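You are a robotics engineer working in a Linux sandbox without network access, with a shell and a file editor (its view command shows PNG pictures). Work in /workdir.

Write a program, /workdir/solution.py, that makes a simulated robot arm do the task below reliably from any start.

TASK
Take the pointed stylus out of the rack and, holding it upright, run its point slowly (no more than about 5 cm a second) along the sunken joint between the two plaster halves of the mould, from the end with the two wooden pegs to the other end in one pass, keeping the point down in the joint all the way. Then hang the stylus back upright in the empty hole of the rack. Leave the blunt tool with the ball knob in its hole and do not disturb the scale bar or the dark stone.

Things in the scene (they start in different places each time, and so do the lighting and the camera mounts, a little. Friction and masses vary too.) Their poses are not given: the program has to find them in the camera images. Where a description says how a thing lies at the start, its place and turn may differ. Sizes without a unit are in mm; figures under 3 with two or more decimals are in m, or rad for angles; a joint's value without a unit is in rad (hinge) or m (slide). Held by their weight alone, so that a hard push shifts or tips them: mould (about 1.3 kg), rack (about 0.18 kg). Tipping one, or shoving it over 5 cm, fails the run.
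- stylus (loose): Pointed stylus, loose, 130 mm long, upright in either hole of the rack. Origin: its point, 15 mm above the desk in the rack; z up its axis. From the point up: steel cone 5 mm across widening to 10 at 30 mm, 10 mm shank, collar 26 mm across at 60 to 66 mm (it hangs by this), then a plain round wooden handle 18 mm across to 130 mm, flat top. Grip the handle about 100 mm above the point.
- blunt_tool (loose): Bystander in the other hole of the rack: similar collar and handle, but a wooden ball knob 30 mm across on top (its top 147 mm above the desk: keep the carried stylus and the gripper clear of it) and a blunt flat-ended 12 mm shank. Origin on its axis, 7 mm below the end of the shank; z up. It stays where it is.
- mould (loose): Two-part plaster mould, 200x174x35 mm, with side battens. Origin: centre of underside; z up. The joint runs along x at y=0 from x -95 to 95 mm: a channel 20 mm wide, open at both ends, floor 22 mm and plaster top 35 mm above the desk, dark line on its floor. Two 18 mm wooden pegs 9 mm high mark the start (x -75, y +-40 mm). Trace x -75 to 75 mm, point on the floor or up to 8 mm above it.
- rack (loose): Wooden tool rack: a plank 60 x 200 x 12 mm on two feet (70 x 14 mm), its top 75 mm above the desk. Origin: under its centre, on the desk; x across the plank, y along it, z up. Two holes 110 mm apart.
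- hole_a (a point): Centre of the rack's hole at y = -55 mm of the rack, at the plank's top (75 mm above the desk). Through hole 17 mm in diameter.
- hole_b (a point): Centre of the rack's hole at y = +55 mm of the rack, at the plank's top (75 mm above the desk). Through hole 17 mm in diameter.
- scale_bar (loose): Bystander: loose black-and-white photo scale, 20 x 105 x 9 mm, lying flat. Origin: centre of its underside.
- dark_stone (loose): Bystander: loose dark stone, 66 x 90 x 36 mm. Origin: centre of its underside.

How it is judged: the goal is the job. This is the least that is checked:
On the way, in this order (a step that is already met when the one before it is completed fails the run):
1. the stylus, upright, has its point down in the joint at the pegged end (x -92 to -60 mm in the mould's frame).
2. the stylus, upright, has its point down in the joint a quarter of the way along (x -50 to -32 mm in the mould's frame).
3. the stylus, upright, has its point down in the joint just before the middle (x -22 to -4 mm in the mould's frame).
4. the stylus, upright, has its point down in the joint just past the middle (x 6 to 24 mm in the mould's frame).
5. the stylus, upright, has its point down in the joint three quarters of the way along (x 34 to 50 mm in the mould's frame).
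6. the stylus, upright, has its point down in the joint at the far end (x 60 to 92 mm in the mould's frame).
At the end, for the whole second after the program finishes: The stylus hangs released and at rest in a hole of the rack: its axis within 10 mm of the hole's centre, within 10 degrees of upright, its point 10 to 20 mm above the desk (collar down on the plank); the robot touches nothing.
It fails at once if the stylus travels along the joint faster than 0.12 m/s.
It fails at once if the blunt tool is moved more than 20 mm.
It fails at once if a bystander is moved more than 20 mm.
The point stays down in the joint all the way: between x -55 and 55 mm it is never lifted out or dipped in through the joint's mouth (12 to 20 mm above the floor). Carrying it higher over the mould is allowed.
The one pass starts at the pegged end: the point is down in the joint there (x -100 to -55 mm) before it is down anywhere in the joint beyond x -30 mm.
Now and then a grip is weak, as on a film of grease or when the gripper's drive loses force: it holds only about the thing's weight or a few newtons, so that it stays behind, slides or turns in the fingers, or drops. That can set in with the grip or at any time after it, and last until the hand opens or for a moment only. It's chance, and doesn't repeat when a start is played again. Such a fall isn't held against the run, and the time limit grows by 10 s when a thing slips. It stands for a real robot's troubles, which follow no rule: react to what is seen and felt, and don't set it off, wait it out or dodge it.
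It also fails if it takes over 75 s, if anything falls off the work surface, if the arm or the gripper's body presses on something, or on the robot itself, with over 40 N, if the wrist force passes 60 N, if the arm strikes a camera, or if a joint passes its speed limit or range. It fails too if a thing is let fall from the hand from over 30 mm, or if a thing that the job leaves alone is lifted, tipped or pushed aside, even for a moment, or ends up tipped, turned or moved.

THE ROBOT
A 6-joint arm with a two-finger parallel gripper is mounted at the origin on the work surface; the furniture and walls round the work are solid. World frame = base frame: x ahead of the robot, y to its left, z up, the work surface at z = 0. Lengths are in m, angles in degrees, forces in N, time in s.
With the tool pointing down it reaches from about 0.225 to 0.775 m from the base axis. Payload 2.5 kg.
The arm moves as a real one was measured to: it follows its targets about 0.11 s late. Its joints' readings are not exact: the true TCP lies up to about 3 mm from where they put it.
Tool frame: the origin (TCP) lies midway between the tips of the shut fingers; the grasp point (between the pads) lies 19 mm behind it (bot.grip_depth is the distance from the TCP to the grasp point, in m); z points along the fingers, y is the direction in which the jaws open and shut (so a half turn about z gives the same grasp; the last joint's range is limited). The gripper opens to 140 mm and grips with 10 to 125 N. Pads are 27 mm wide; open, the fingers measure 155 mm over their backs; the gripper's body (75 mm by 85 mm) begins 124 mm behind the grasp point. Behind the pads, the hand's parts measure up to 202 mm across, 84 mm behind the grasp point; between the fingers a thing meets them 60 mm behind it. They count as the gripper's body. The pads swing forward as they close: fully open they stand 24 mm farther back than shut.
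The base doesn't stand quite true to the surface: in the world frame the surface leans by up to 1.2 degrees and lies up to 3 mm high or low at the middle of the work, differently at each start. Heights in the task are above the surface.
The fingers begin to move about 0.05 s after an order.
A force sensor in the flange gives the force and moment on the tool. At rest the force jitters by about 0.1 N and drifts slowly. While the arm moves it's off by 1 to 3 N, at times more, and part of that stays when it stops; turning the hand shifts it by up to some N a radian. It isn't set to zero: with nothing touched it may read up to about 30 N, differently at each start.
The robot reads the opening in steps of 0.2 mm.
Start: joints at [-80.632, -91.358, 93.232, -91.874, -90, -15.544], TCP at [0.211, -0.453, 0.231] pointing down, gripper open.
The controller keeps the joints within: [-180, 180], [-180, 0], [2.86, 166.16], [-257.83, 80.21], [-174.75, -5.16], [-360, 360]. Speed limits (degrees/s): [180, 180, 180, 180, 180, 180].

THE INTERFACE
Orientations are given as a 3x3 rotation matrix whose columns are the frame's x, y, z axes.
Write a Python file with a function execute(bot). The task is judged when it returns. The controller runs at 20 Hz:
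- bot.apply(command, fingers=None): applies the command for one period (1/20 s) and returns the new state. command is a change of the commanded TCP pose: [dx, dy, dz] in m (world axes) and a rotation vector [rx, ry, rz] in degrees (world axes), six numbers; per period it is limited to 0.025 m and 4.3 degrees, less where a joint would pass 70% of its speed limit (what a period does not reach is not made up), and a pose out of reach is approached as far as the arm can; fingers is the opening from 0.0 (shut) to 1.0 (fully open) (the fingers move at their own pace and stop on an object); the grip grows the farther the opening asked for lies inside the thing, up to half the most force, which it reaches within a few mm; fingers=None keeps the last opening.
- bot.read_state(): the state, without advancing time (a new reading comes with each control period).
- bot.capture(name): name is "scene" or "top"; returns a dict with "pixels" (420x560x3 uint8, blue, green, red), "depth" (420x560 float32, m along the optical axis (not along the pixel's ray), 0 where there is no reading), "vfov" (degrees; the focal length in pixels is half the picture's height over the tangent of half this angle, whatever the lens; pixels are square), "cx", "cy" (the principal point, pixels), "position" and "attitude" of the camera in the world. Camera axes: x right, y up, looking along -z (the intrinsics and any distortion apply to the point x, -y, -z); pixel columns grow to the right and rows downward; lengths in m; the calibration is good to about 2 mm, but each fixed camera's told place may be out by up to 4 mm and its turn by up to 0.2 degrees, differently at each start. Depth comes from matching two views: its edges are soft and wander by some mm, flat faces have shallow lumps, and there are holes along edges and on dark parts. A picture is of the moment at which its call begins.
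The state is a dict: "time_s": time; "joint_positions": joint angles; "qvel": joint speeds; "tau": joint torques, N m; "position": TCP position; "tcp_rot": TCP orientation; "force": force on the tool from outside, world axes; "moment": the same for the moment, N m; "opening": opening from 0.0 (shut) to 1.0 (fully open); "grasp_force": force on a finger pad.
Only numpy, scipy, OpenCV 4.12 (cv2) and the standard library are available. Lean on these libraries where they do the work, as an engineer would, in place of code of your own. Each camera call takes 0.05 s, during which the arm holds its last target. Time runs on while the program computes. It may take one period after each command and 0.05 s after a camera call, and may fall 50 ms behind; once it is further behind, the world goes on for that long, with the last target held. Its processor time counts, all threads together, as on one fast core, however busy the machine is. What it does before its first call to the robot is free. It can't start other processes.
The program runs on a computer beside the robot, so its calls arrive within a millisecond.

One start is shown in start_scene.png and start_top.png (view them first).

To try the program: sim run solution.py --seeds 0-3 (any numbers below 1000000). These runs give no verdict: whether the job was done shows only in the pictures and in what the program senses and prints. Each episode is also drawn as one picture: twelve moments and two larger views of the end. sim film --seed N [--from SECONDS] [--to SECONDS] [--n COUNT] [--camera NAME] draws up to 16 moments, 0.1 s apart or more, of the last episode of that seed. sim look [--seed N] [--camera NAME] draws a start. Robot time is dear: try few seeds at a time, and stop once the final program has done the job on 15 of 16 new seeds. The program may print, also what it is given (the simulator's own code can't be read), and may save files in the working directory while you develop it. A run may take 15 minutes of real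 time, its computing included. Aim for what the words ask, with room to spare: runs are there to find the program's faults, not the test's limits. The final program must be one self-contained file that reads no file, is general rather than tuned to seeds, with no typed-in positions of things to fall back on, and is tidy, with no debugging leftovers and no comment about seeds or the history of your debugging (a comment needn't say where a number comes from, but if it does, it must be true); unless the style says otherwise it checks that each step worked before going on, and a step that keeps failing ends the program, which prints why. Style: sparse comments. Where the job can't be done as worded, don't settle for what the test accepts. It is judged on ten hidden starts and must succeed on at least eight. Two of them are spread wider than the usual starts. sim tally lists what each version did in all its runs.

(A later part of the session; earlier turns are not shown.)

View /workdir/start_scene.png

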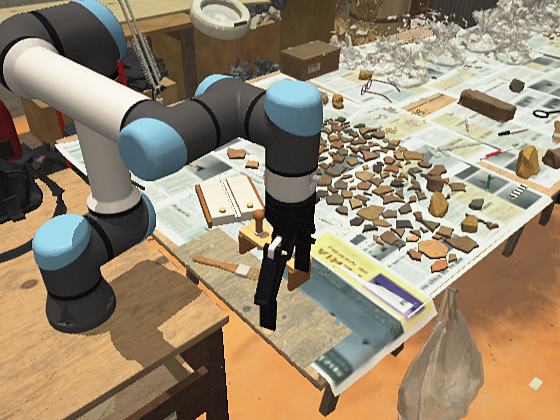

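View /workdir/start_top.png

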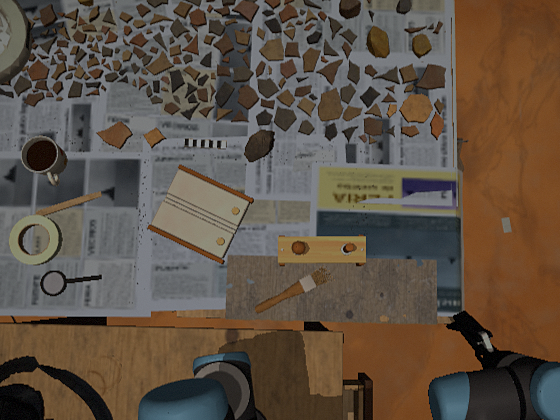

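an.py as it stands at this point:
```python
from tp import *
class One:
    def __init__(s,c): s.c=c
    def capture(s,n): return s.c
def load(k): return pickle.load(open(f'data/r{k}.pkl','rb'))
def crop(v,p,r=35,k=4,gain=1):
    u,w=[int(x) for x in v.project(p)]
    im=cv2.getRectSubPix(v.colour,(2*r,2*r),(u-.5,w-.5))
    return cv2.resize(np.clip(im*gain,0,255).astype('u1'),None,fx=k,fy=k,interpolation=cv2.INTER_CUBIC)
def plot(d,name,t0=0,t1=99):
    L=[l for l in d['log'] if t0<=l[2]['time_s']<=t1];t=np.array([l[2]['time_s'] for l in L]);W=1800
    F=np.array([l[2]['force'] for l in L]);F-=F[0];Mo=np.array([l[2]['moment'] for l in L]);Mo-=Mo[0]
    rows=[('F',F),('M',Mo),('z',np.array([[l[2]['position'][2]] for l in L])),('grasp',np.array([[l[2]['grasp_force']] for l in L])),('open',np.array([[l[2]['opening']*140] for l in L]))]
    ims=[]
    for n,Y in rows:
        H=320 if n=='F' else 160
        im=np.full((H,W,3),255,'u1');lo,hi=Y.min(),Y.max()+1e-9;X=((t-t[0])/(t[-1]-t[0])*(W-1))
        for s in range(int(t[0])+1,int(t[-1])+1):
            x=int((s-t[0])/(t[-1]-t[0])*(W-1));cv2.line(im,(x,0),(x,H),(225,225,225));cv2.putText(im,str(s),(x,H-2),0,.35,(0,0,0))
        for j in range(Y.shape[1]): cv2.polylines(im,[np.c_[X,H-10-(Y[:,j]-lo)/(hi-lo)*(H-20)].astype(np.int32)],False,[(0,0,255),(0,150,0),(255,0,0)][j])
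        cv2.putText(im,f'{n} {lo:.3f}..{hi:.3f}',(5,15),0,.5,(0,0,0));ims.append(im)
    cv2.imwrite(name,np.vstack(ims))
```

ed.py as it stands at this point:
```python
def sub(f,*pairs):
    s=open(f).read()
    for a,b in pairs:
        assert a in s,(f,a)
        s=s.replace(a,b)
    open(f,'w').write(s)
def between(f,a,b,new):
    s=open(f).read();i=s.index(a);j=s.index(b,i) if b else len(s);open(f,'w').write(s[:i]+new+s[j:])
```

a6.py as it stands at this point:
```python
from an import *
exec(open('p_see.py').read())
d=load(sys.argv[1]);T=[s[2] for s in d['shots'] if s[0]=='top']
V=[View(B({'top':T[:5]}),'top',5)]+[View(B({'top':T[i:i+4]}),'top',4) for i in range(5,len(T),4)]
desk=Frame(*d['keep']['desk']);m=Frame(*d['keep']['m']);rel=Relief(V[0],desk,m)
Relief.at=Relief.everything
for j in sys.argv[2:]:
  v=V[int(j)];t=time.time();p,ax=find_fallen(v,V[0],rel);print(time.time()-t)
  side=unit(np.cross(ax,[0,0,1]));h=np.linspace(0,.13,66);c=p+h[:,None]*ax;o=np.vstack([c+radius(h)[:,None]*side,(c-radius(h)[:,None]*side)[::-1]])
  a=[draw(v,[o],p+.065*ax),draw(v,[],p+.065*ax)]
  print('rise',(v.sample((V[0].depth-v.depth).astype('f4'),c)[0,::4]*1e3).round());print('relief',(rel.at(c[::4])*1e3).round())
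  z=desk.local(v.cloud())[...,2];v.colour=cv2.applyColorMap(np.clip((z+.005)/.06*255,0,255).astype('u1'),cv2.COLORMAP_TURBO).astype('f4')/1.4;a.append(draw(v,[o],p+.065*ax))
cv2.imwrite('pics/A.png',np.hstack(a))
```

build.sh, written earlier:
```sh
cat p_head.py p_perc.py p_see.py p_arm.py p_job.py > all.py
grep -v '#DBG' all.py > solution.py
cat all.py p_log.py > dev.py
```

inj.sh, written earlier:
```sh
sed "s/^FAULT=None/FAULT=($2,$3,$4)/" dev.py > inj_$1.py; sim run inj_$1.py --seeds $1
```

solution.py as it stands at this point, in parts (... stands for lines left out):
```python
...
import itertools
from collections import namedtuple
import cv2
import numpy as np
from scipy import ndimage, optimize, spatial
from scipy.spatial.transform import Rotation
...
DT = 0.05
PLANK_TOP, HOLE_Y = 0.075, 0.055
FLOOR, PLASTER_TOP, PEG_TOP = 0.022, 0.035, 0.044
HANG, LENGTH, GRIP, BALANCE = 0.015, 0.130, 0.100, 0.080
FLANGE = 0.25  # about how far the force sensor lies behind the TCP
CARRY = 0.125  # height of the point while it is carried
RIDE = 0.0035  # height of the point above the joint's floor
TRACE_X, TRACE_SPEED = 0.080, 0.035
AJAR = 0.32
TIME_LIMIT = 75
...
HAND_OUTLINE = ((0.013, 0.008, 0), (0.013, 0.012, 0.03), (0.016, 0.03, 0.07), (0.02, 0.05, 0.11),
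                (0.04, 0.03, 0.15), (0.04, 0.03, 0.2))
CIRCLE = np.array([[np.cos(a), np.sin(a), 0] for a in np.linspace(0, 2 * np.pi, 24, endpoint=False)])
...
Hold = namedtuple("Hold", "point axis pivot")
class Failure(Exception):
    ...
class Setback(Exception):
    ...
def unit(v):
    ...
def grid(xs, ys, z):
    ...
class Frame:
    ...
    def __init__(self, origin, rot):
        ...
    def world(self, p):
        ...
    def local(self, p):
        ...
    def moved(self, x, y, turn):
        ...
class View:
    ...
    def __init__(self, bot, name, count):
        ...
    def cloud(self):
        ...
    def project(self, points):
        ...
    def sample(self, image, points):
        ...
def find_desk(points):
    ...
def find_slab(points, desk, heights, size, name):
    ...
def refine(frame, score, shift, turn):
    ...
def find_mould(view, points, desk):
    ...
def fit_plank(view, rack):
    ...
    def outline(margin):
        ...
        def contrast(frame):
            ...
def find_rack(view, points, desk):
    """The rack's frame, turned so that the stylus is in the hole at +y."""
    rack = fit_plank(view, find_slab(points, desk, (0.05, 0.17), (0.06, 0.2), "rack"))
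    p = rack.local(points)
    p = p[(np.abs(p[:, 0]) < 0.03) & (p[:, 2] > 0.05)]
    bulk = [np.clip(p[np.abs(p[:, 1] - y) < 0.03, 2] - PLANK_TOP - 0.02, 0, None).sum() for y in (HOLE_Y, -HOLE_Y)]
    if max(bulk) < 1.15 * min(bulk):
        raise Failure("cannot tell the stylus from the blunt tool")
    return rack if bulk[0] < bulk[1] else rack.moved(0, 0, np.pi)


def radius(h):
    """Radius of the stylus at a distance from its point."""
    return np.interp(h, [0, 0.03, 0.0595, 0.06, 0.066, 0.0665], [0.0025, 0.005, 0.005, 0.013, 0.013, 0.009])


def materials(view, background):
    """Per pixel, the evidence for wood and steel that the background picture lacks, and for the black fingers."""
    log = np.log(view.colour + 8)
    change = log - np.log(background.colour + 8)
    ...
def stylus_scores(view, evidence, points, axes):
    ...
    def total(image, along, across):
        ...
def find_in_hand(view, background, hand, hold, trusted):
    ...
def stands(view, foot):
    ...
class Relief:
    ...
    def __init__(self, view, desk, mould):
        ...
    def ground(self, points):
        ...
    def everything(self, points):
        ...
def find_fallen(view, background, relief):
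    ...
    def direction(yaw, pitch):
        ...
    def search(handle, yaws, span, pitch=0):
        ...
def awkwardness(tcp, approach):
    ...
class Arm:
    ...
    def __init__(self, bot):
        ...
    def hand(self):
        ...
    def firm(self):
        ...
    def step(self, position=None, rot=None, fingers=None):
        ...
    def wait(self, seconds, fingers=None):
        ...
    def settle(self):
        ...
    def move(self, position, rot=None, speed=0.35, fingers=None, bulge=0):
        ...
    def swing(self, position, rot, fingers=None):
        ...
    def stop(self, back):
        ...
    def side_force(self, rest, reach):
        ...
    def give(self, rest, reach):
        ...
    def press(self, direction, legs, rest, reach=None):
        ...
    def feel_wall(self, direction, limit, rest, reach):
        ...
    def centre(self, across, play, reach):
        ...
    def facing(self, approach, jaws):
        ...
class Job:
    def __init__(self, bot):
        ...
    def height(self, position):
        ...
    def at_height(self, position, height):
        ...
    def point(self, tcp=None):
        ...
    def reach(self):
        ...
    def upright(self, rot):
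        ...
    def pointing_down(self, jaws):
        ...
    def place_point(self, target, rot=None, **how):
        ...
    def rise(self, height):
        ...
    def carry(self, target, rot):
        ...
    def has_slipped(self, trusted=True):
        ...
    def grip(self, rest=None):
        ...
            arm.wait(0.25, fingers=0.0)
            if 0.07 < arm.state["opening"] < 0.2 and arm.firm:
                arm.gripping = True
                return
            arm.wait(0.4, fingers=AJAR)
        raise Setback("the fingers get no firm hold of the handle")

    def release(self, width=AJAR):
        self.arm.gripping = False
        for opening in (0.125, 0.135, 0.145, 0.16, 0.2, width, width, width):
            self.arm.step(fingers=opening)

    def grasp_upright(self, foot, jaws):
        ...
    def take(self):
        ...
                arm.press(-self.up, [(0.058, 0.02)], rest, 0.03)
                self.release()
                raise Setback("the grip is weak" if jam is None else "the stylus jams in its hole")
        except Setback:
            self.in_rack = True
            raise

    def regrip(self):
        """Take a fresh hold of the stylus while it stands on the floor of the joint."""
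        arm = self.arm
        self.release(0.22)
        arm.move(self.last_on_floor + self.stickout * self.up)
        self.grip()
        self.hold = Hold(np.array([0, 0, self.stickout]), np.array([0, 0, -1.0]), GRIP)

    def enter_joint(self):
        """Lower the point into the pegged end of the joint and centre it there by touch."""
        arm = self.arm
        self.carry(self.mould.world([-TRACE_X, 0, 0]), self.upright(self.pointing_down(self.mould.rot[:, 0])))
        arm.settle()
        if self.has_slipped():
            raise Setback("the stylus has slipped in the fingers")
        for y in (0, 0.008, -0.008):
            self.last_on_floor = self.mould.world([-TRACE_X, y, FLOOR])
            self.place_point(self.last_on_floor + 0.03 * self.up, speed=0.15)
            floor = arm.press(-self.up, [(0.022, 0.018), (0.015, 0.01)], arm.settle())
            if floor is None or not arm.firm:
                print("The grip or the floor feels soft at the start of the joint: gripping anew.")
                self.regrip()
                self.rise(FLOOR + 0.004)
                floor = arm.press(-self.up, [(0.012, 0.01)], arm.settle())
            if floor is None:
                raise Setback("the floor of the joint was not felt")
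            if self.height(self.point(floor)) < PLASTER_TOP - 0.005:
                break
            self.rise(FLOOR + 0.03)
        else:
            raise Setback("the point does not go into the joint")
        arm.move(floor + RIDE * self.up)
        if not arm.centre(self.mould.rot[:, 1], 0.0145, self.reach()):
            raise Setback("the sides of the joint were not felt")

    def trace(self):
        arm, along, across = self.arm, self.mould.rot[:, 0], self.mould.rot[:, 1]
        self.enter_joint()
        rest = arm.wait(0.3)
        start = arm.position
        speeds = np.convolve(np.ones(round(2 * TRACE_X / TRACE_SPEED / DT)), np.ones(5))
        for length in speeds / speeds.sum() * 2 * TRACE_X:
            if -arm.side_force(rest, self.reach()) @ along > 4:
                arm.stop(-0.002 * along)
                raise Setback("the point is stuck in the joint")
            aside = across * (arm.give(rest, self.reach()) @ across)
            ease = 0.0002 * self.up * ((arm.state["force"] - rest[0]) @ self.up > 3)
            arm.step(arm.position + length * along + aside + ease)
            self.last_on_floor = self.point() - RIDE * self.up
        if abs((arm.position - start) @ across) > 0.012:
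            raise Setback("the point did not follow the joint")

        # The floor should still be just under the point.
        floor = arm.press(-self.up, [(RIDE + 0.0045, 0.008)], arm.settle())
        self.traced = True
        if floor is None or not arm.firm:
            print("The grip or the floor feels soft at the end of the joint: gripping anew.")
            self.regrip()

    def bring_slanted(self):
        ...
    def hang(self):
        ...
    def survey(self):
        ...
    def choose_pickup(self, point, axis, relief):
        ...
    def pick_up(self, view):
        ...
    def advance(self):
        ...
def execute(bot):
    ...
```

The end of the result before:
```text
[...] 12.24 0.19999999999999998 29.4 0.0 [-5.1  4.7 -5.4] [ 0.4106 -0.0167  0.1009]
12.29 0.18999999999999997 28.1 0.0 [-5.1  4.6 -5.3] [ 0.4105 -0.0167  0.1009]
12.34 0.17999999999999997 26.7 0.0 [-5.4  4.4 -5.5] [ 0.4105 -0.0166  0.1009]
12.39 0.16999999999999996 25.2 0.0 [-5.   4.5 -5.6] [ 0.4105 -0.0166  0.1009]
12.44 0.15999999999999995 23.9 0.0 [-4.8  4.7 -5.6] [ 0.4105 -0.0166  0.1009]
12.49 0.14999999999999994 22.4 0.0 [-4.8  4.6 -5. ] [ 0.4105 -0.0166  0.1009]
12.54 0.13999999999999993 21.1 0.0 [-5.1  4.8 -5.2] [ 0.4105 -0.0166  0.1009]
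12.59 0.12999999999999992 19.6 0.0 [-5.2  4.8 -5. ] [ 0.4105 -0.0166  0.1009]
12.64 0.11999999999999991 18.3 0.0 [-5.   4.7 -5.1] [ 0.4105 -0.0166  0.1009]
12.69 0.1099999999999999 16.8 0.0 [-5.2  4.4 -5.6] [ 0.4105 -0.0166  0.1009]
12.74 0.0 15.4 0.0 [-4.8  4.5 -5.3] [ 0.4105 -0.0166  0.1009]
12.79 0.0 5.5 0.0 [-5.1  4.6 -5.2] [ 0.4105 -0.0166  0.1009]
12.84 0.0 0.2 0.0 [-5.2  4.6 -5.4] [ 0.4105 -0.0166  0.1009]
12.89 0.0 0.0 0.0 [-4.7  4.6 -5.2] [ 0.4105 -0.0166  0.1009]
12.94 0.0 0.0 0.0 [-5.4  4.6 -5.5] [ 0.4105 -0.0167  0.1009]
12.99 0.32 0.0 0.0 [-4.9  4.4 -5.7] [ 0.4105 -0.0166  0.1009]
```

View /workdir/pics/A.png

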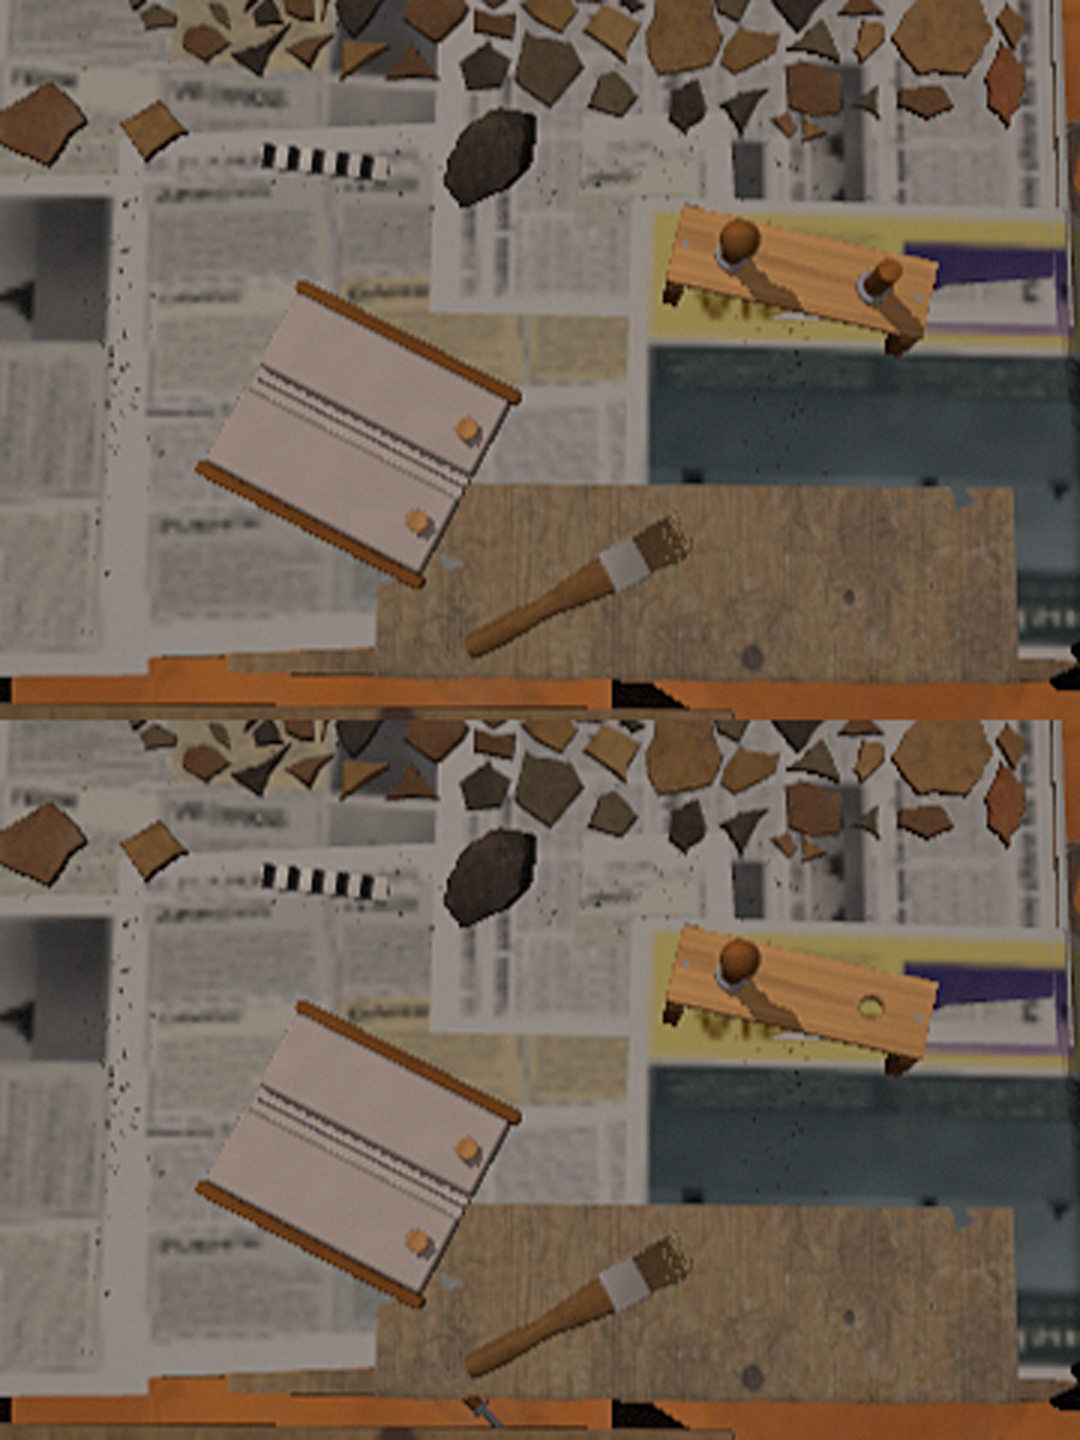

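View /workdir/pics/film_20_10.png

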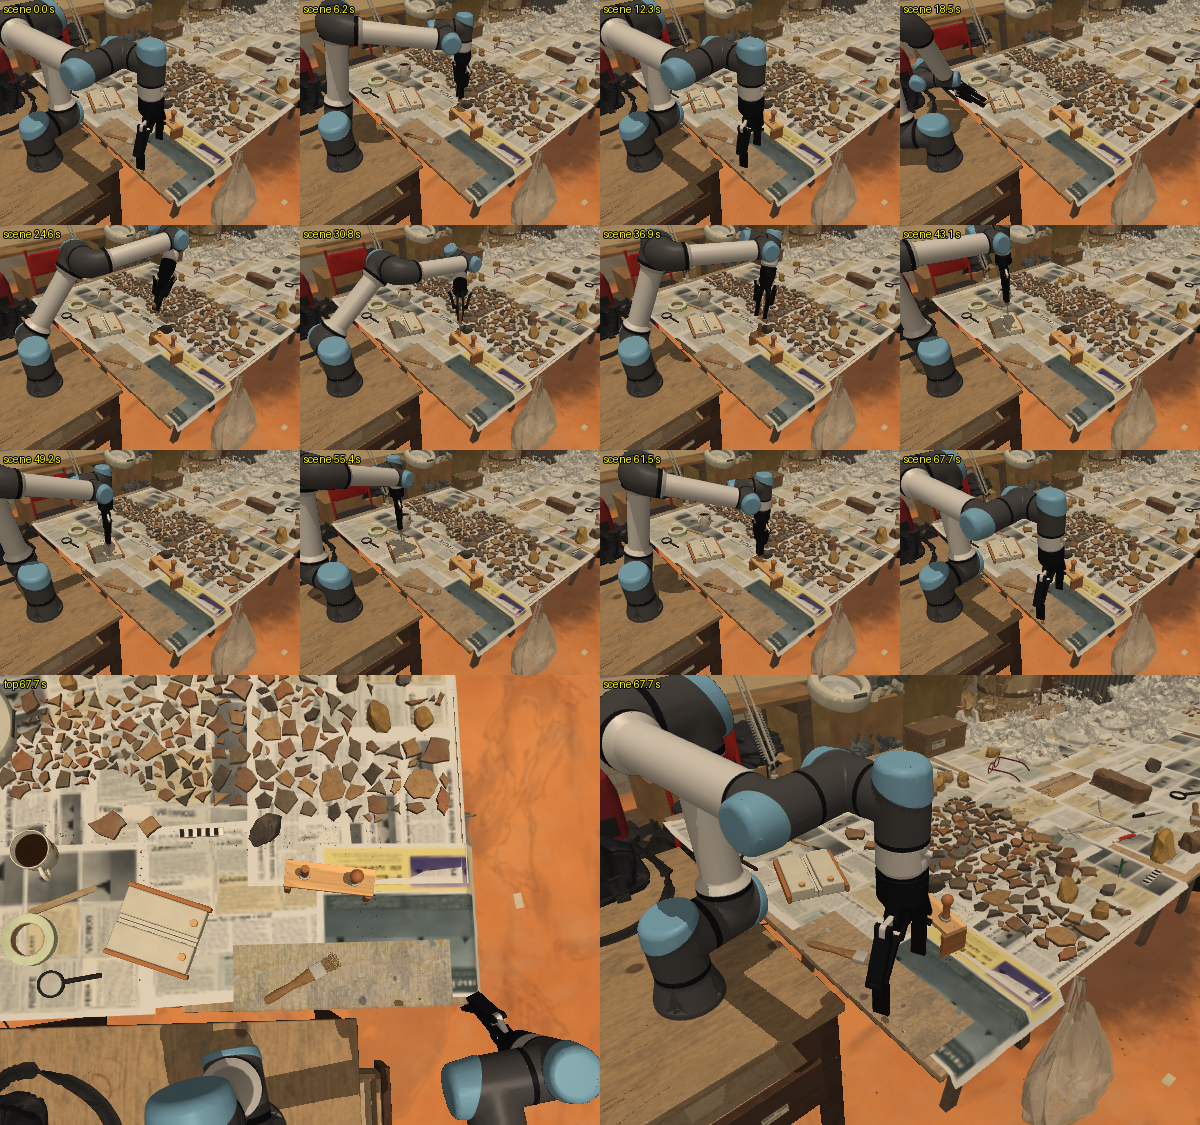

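```bash
cd /workdir; cat > a8.py <<'E'
from an import *
for f in sorted(glob.glob('data/r???????.pkl'))+sorted(glob.glob('data/g*.pkl')):
    d=pickle.load(open(f,'rb'))
    T=d['top'] if 'top' in d else [s[2] for s in d['shots'] if s[0]=='top'][:5]
    v=View(B({'top':T}),'top',len(T));pts=v.cloud()[v.depth>0];desk=find_desk(pts);r=find_rack(v,pts,desk)
    red=np.log((v.colour[...,2]+8)/(v.colour[...,1]+8))
    ring=np.vstack([CIRCLE*k for k in(.011,.013)])
    face=np.median(v.sample(red,r.world(grid(np.linspace(-0.02, 0.02, 15), np.linspace(-0.03, 0.03, 15), PLANK_TOP))))
    print(f,round(face,2),[round(float(np.percentile(v.sample(red,r.world(ring+[0,y,.132])),35)),2) for y in(HOLE_Y,-HOLE_Y)])
d=load(1933580)
print([(round(s['opening']*140,1),round(s['grasp_force'],1)) for c,f,s in d['log'] if 16<s['time_s']<16.3])
E
python3 a8.py | paste - -
```

```text
  bulk [1.9 4. ]	data/r1799341.pkl 0.28 [0.28, 0.45]
  bulk [3.2 1.6]	data/r1799747.pkl 0.11 [0.15, 0.5]
  bulk [3.7 1.9]	data/r1799813.pkl 0.1 [0.1, 0.39]
  bulk [1.7 5.3]	data/r1800364.pkl 0.13 [0.15, 0.48]
  bulk [5.3 1.7]	data/r1813847.pkl 0.27 [0.25, 0.49]
  bulk [3.8 2. ]	data/r1820276.pkl 0.15 [0.17, 0.53]
  bulk [5.3 1.7]	data/r1841272.pkl 0.27 [0.25, 0.49]
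  bulk [1.7 5.5]	data/r1855274.pkl 0.25 [0.27, 0.48]
  bulk [1.7 5.5]	data/r1885393.pkl 0.25 [0.27, 0.48]
  bulk [3.8 1.8]	data/r1897831.pkl 0.32 [0.32, 0.47]
  bulk [3.8 1.8]	data/r1919832.pkl 0.32 [0.32, 0.47]
  bulk [2.9 4.8]	data/r1924851.pkl 0.32 [0.32, 0.47]
  bulk [1.2 4.7]	data/r1933580.pkl 0.29 [0.28, 0.47]
  bulk [1.9 3.8]	data/g0.pkl 0.28 [0.28, 0.45]
  bulk [2.  5.3]	data/g1.pkl 0.31 [0.3, 0.54]
  bulk [2.6 4.4]	data/g2.pkl 0.32 [0.32, 0.48]
  bulk [5.3 1.6]	data/g3.pkl 0.3 [0.3, 0.47]
  bulk [1.8 5. ]	data/g4.pkl 0.13 [0.15, 0.48]
  bulk [3.3 1.6]	data/g5.pkl 0.11 [0.14, 0.5]
[(17.9, 1.1), (17.9, 1.1), (17.9, 1.1), (17.9, 1.1), (17.9, 1.1)]
```

```bash
cd /workdir; python3 - <<'E'
from ed import *
between('p_perc.py',"    p = rack.local(points)\n    p = p[(np.abs",None,'''    p = rack.local(points)
    p = p[(np.abs(p[:, 0]) < 0.03) & (p[:, 2] > 0.05)]
    redness = np.log((view.colour[..., 2] + 8) / (view.colour[..., 1] + 8))

    def knob(y):
        """The blunt tool's ball is bulkier than the stylus's top, and its red wood fills a wider ring."""
        bulk = np.clip(p[np.abs(p[:, 1] - y) < 0.03, 2] - PLANK_TOP - 0.02, 0, None).sum()
        ring = rack.world(np.vstack([0.011 * CIRCLE, 0.013 * CIRCLE]) + [0, y, 0.132])
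        return np.log(bulk + 0.1) + 4 * np.percentile(view.sample(redness, ring), 35)

    vote = knob(-HOLE_Y) - knob(HOLE_Y)
    print('  vote',round(vote,2)) #DBG
    if abs(vote) < 0.2:
        raise Failure("cannot tell the stylus from the blunt tool")
    return rack if vote > 0 else rack.moved(0, 0, np.pi)

''')
between('p_job.py','    def regrip','    def enter_joint','''    def regrip(self):
        """Flick the fingers open and shut, before the stylus standing on the joint's floor can topple."""
        print("The floor of the joint is not felt, so the stylus slides in the fingers: gripping anew.")
        arm = self.arm
        arm.wait(0.1, fingers=0.19)
        arm.wait(0.3, fingers=0.0)
        slide = (self.last_on_floor - self.point()) @ self.up
        self.hold = Hold(self.hold.point + slide * self.hold.axis, self.hold.axis, self.hold.pivot - slide)

''')
sub('p_job.py',("""            if floor is None or not arm.firm:
                print("The grip or the floor feels soft at the start of the joint: gripping anew.")
""","""            if floor is None:
"""),("""        if floor is None or not arm.firm:
            print("The grip or the floor feels soft at the end of the joint: gripping anew.")
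""","""        if floor is None:
"""),("def release(self, width=AJAR):","def release(self):"),("0.2, width, width, width)","0.2, AJAR, AJAR, AJAR)"))
E
sh build.sh; python3 -m pyflakes solution.py; sh inj.sh 13 11 0.131 999; sh inj.sh 11 6.3 0.130 999; sh inj.sh 14 0.1 0.131 999
```

```text
seed 13: ran (33.88 s, 0.38 s of it while the program computed)
  peaks (forces smoothed over 0.04 s; joint_speed as a share of its limit): {'wrist_N': 7.48, 'joint_speed': 0.25}
  printed:
      vote 1.36
      grip 15.6 61.0
      gave [-0.    0.   -0.06]
      hand [ 0.33  0.   10.    0.  ]
      floor [-0.08   -0.0001  0.0221]
      walls 0.0078 -0.0067
    INJECT (11, 0.131, 999) 15.8833 [0.517 0.055 0.114]
      false contact
      end [ 0.16    0.0011 -0.    ] None
    The floor of the joint is not felt, so the stylus slides in the fingers: gripping anew.
      hand [ 0.37  3.   12.    4.  ]
      seat True [-0.      0.055   0.0154]
      rack shift [-0.0001 -0.      0.    ]
      stands 40
    Done: the joint is traced and the stylus hangs in the rack.
    saved r1963243
seed 13 drawn, picture: /workdir/pics/film_23_13.png
1 run
seed 11: ran (44.93 s, 0.72 s of it while the program computed)
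  peaks (forces smoothed over 0.04 s; joint_speed as a share of its limit): {'wrist_N': 19.45, 'joint_speed': 0.69}
  printed:
      vote 1.05
      grip 15.9 60.7
      gave [-0.   -0.   -0.06]
      hand [ 0.33  0.   14.   -2.  ]
    INJECT (6.3, 0.13, 999) 11.0 [ 0.41  -0.017  0.104]
      false contact
    The floor of the joint is not felt, so the stylus slides in the fingers: gripping anew.
    Setback at 12.4 s: the stylus has left the fingers.
      rack shift [-0.0001  0.0002 -0.    ]
      stands 0
    The stylus is not in the rack: fetching it.
      stands 0
      fallen 0.55 [ 0.554 -0.104  0.009] [159.   -3.5] 0.0109
      fallen 0.55 [ 0.553 -0.104  0.009] [159.   -3.5] 0.0109
      fallen 0.55 [ 0.553 -0.104  0.009] [159.   -3.5] 0.0109
      overlap 0
      pickup [ 0.553 -0.104  0.009] [ 0.62 -0.25 -0.74] 0.32 0.1 0.004938434262243666
    Setback at 21.2 s: the hand ran into something.
    Setback at 21.4 s: the hand ran into something.
      rack shift [-0.0001  0.0002 -0.    ]
      stands 0
    The stylus is not in the rack: fetching it.
      stands 0
      fallen 0.55 [ 0.554 -0.104  0.009] [159.   -3.5] 0.0109
      fallen 0.55 [ 0.553 -0.104  0.009] [159.   -3.5] 0.0109
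      fallen 0.55 [ 0.553 -0.104  0.009] [159.   -3.5] 0.0109
      overlap 0
      pickup [ 0.553 -0.104  0.009] [ 0.62 -0.25 -0.74] 0.32 0.1 0.004253981124427852
      grip 15.9 25.5
    Setback at 33.0 s: the stylus has left the fingers.
      resync [-1.92705895e-04  6.65546340e-05  1.08980031e-03] 0.014005909309089359
      rack shift [-0.0001  0.0001 -0.    ]
      stands 0
    The stylus is not in the rack: fetching it.
      stands 0
      fallen 0.55 [ 0.55  -0.106  0.009] [158.   -3.5] 0.0109
      fallen 0.55 [ 0.55  -0.106  0.009] [158.   -3.5] 0.0109
      fallen 0.55 [ 0.55  -0.106  0.009] [158.   -3.5] 0.0109
      overlap 0
      pickup [ 0.55  -0.106  0.009] [ 0.62 -0.26 -0.74] 0.32 0.1 0.004921085344011539
    Setback at 43.5 s: the hand ran into something.
    Setback at 43.6 s: the hand ran into something.
    Stopped: too many setbacks, the last: the hand ran into something.
    saved r1972859
seed 11 drawn, picture: /workdir/pics/film_24_11.png
1 run
seed 14: ran (40.43 s, 0.38 s of it while the program computed)
  peaks (forces smoothed over 0.04 s; joint_speed as a share of its limit): {'wrist_N': 12.71, 'joint_speed': 0.32}
  printed:
      vote 1.58
    INJECT (0.1, 0.131, 999) 5.4583 [ 0.555 -0.015  0.098]
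      grip 15.9 60.7
      gave [-0.     -0.0009 -0.06  ]
    Setback at 9.9 s: the grip is weak.
      grip 15.9 60.7
      gave [ 0.   -0.   -0.06]
      hand [ 0.34  0.   -0.    2.  ]
      floor [-0.08    0.      0.0215]
      walls 0.0078 -0.0067
      end [0.16 0.   0.  ] 0.0039
      hand [ 0.39 -1.5  -0.    2.  ]
      seat True [0.0002 0.054  0.015 ]
      rack shift [-0.0003  0.0015 -0.    ]
      stands 50
    Done: the joint is traced and the stylus hangs in the rack.
    saved r1980916
seed 14 drawn, picture: /workdir/pics/film_25_14.png
1 run
```

```bash
cd /workdir; python3 -c "
from an import *
d=load(1972859)
for c,f,s in d['log']:
    t=s['time_s']
    if 10.9<t<12.5 or 20.6<t<21.6 or 31.9<t<33.1: print(round(s['time_s'],2),f,round(s['opening']*140,1),round(s['grasp_force'],1),s['force'].round(1),s['moment'].round(2),s['position'].round(4))
print(d['keep']['desk'])
plot(load(1963243),'pics/B.png',13,24)"; python3 a6.py 1972859 1; sim film --seed 11 --from 11 --to 12.6 --n 8
```

View /workdir/pics/A.png

View /workdir/pics/part_3_11.png

```text
10.95 None 15.6 63.6 [-5.4  4.3 -5.9] [0.01 0.02 0.03] [ 0.4105 -0.0166  0.1044]
11.0 None 15.6 63.6 [-5.2  4.4 -5.7] [0.01 0.03 0.04] [ 0.4105 -0.0166  0.1039]
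11.05 0.13 15.6 64.0 [-5.7  4.1 -2. ] [0.03 0.12 0.03] [ 0.4105 -0.0166  0.1034]
11.1 0.13 18.1 0.0 [-5.6  4.5 -5.6] [0.01 0.03 0.04] [ 0.4106 -0.0166  0.1031]
11.15 0.13 18.3 0.0 [-5.7  4.7 -5.2] [0.02 0.04 0.04] [ 0.4104 -0.0166  0.1031]
11.2 0.13 18.3 0.0 [-5.4  4.6 -5.3] [0.01 0.02 0.04] [ 0.4106 -0.0166  0.1031]
11.25 0.13 18.3 0.0 [-5.4  4.2 -5.4] [0.01 0.04 0.04] [ 0.4106 -0.0166  0.1026]
11.3 0.13 18.3 0.0 [-4.9  4.4 -5.3] [0.   0.03 0.04] [ 0.4105 -0.0166  0.102 ]
11.35 0.13 18.3 0.0 [-4.9  4.9 -5.1] [0.01 0.02 0.04] [ 0.4105 -0.0166  0.1015]
11.4 0.13 18.3 0.0 [-5.1  4.5 -5.6] [0.01 0.03 0.05] [ 0.4105 -0.0166  0.101 ]
11.45 0.13 18.3 0.0 [-5.2  4.4 -5.3] [0.01 0.04 0.04] [ 0.4105 -0.0166  0.1005]
11.5 0.13 18.3 0.0 [-5.2  4.5 -5.5] [0.   0.03 0.03] [ 0.4105 -0.0166  0.1   ]
11.55 0.13 18.3 0.0 [-5.4  4.5 -5.4] [0.01 0.04 0.04] [ 0.4105 -0.0166  0.0995]
11.6 0.13 18.3 0.0 [-5.1  4.8 -5.5] [0.01 0.03 0.04] [ 0.4105 -0.0167  0.099 ]
11.65 0.13 18.3 0.0 [-4.9  4.5 -5.2] [0.01 0.04 0.05] [ 0.4105 -0.0167  0.0985]
11.7 0.13 18.3 0.0 [-5.2  4.9 -5.4] [0.01 0.03 0.04] [ 0.4105 -0.0167  0.098 ]
11.75 0.13 18.3 0.0 [-5.2  4.4 -5.3] [0.01 0.03 0.05] [ 0.4105 -0.0167  0.0975]
11.8 0.13 18.3 0.0 [-5.2  4.9 -5.1] [0.   0.03 0.04] [ 0.4105 -0.0167  0.097 ]
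11.85 0.13 18.3 0.0 [-5.6  4.7 -4.9] [0.01 0.03 0.04] [ 0.4105 -0.0167  0.0965]
11.9 0.13 18.3 0.0 [-5.2  4.9 -5.2] [0.01 0.03 0.04] [ 0.4105 -0.0167  0.096 ]
11.95 0.13 18.3 0.0 [-4.9  5.1 -4.8] [-0.    0.03  0.04] [ 0.4105 -0.0167  0.0955]
12.0 0.13 18.3 0.0 [-5.   5.  -4.5] [0.   0.03 0.04] [ 0.4105 -0.0167  0.095 ]
12.05 0.13 18.3 0.0 [-5.   5.3 -5.1] [0.   0.03 0.04] [ 0.4105 -0.0167  0.0945]
12.1 0.13 18.3 0.0 [-5.7  5.3 -5. ] [0.01 0.02 0.04] [ 0.4105 -0.0167  0.0942]
12.15 0.13 18.3 0.0 [-5.1  4.9 -4.9] [-0.    0.02  0.04] [ 0.4105 -0.0167  0.094 ]
12.2 0.19 18.3 0.0 [-5.1  5.  -4.7] [0.01 0.03 0.04] [ 0.4105 -0.0167  0.094 ]
12.25 0.19 25.9 0.0 [-5.4  4.9 -4.8] [0.02 0.03 0.04] [ 0.4105 -0.0167  0.0939]
12.3 0.0 26.6 0.0 [-5.4  5.  -5. ] [-0.    0.03  0.05] [ 0.4105 -0.0167  0.0939]
12.35 0.0 16.6 0.0 [-5.   4.9 -4.6] [0.01 0.03 0.04] [ 0.4105 -0.0167  0.0939]
12.4 0.0 4.3 0.0 [-5.   4.8 -5. ] [0.   0.03 0.05] [ 0.4105 -0.0167  0.0939]
12.45 None 0.2 0.0 [-5.2  5.  -4.8] [-0.    0.02  0.04] [ 0.4105 -0.0167  0.094 ]
20.64 None 44.8 0.0 [-10.2   6.7  -5.4] [0.4  1.13 0.04] [ 0.5528 -0.1043  0.0091]
20.69 None 44.8 0.0 [-10.3   6.8  -5.3] [0.41 1.13 0.05] [ 0.5531 -0.1044  0.0086]
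20.74 None 44.8 0.0 [-9.8  7.2 -5.3] [0.4  1.14 0.05] [ 0.5535 -0.1046  0.0082]
20.79 None 44.8 0.0 [-10.1   7.1  -5.1] [0.41 1.14 0.05] [ 0.5539 -0.1047  0.0078]
20.84 None 44.8 0.0 [-10.2   7.2  -4.8] [0.41 1.13 0.05] [ 0.5542 -0.1049  0.0073]
20.89 None 44.8 0.0 [-10.4   6.4  -5.2] [0.41 1.13 0.05] [ 0.5546 -0.105   0.0069]
20.94 None 44.8 0.0 [-10.7   6.9  -5.2] [0.4  1.14 0.05] [ 0.555  -0.1052  0.0065]
20.99 None 44.8 0.6 [-11.6   7.5  -3.7] [0.41 1.18 0.04] [ 0.5554 -0.1053  0.006 ]
21.04 None 44.8 2.9 [-15.7   8.9   0.7] [ 0.45  1.4  -0.  ] [ 0.5557 -0.1055  0.0057]
21.09 None 44.8 5.8 [-21.   11.4   6.2] [ 0.53  1.68 -0.02] [ 0.5561 -0.1056  0.0055]
21.14 None 44.8 2.4 [-14.2   9.3  -0.1] [0.41 1.28 0.02] [ 0.5559 -0.1055  0.0057]
21.19 None 44.8 0.3 [-9.3  7.  -4.4] [0.33 0.97 0.04] [ 0.5555 -0.1054  0.0061]
21.24 None 44.8 0.0 [-10.9   7.8  -3.4] [0.41 1.16 0.05] [ 0.5551 -0.1052  0.0065]
21.29 None 44.8 2.0 [-13.1   8.   -1.9] [0.47 1.31 0.03] [ 0.5561 -0.1055  0.0058]
21.34 None 44.8 9.1 [-25.8  12.7  12.2] [ 0.59  1.73 -0.02] [ 0.5575 -0.1061  0.0054]
21.39 None 44.8 4.4 [-16.7   9.8   3. ] [0.52 1.36 0.06] [ 0.5579 -0.1063  0.0056]
21.44 None 44.8 0.0 [-9.6  6.3 -5.1] [0.41 1.15 0.04] [ 0.5569 -0.1059  0.0064]
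21.49 None 44.8 0.0 [-10.    6.7  -6. ] [0.43 1.19 0.04] [ 0.5557 -0.1055  0.0075]
21.54 None 44.8 0.0 [-9.7  7.1 -6. ] [0.43 1.19 0.05] [ 0.5552 -0.1053  0.0089]
21.59 None 44.8 0.0 [-10.6   6.7  -6.5] [0.42 1.2  0.05] [ 0.5549 -0.1052  0.0108]
31.94 0.15999999999999995 23.9 0.0 [-8.8  6.5 -5.3] [0.41 1.15 0.04] [ 0.5534 -0.1045  0.0076]
31.99 0.14999999999999994 22.4 0.0 [-9.1  6.6 -5.6] [0.41 1.16 0.04] [ 0.5533 -0.1045  0.0076]
32.04 0.13999999999999993 21.1 0.0 [-9.1  6.6 -5.2] [0.41 1.15 0.05] [ 0.5533 -0.1045  0.0076]
32.09 0.12999999999999992 19.6 0.0 [-9.2  6.6 -5.5] [0.42 1.16 0.05] [ 0.5533 -0.1045  0.0076]
32.14 0.11999999999999991 18.3 0.8 [-9.5  6.4 -5.1] [0.39 1.17 0.02] [ 0.5534 -0.1045  0.0076]
32.19 0.1099999999999999 17.3 9.6 [-9.4  6.6 -5.1] [0.38 1.12 0.03] [ 0.5534 -0.1045  0.0076]
32.24 0.0 16.3 21.7 [-9.4  6.6 -4.7] [0.38 1.08 0.04] [ 0.5534 -0.1046  0.0076]
32.29 0.0 13.4 62.7 [-9.5  6.7 -4. ] [0.28 0.87 0.04] [ 0.5535 -0.1046  0.0078]
32.34 0.0 13.4 62.7 [-9.3  6.4 -4. ] [0.29 0.87 0.04] [ 0.5535 -0.1046  0.0078]
32.39 0.0 13.4 62.5 [-9.3  6.5 -2.8] [0.32 0.74 0.09] [ 0.5535 -0.1046  0.0079]
32.44 0.0 15.9 25.5 [-9.5  6.5 -4.4] [0.37 1.03 0.05] [ 0.5535 -0.1046  0.0078]
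32.49 None 17.4 6.9 [-8.8  6.5 -5.3] [0.37 1.04 0.05] [ 0.5534 -0.1046  0.0077]
32.54 None 17.4 6.2 [-9.3  6.9 -6.5] [0.46 1.27 0.04] [ 0.5533 -0.1045  0.008 ]
32.59 None 17.4 6.0 [-9.9  6.5 -6.4] [0.45 1.26 0.04] [ 0.5532 -0.1045  0.0093]
32.64 None 17.4 5.8 [-9.   6.3 -5.5] [0.42 1.2  0.04] [ 0.5532 -0.1044  0.0114]
32.69 None 17.4 5.6 [-9.2  6.8 -5.5] [0.41 1.16 0.05] [ 0.5533 -0.1045  0.0135]
32.74 None 17.4 5.4 [-9.4  6.9 -5.3] [0.42 1.17 0.05] [ 0.5534 -0.1045  0.0148]
32.79 None 17.4 5.3 [-9.6  6.5 -5.7] [0.42 1.19 0.04] [ 0.5534 -0.1045  0.0153]
32.84 None 17.4 5.2 [-9.4  7.  -6.2] [0.44 1.22 0.05] [ 0.5534 -0.1045  0.0155]
32.89 None 17.4 4.8 [-9.9  7.1 -6.6] [0.45 1.28 0.05] [ 0.5533 -0.1044  0.016 ]
32.94 None 17.3 2.6 [-9.3  7.3 -6.6] [0.45 1.26 0.05] [ 0.5532 -0.1044  0.0177]
32.99 None 11.6 5.5 [-10.3   6.8  -0.2] [-0.02  0.06  0.04] [ 0.5533 -0.1045  0.0214]
33.04 None 0.5 0.0 [-10.9   6.9  -6.5] [0.43 1.22 0.03] [ 0.5535 -0.1045  0.0268]
33.09 None 0.0 0.0 [-10.5   6.6  -5.1] [0.37 1.07 0.05] [ 0.5534 -0.1044  0.0327]
(array([ 0.        ,  0.        , -0.00242895]), array([[ 9.99999996e-01,  6.94272370e-07, -8.84886063e-05],
       [ 0.00000000e+00,  9.99969222e-01,  7.84565415e-03],
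       [ 8.84913299e-05, -7.84565412e-03,  9.99969218e-01]]))
  fallen 0.55 [ 0.554 -0.104  0.009] [159.   -3.5] 0.0109
  fallen 0.55 [ 0.553 -0.104  0.009] [159.   -3.5] 0.0109
  fallen 0.55 [ 0.553 -0.104  0.009] [159.   -3.5] 0.0109
0.14086103439331055
rise [ 5.  9.  9. 11.  9.  8. 13. 11. 16. 18. 15. 12. 13. 16. 14. 11.  6.]
relief [0. 0. 0. 0. 0. 0. 0. 0. 0. 0. 0. 0. 0. 0. 0. 0. 0.]
picture: /workdir/pics/part_3_11.png
```

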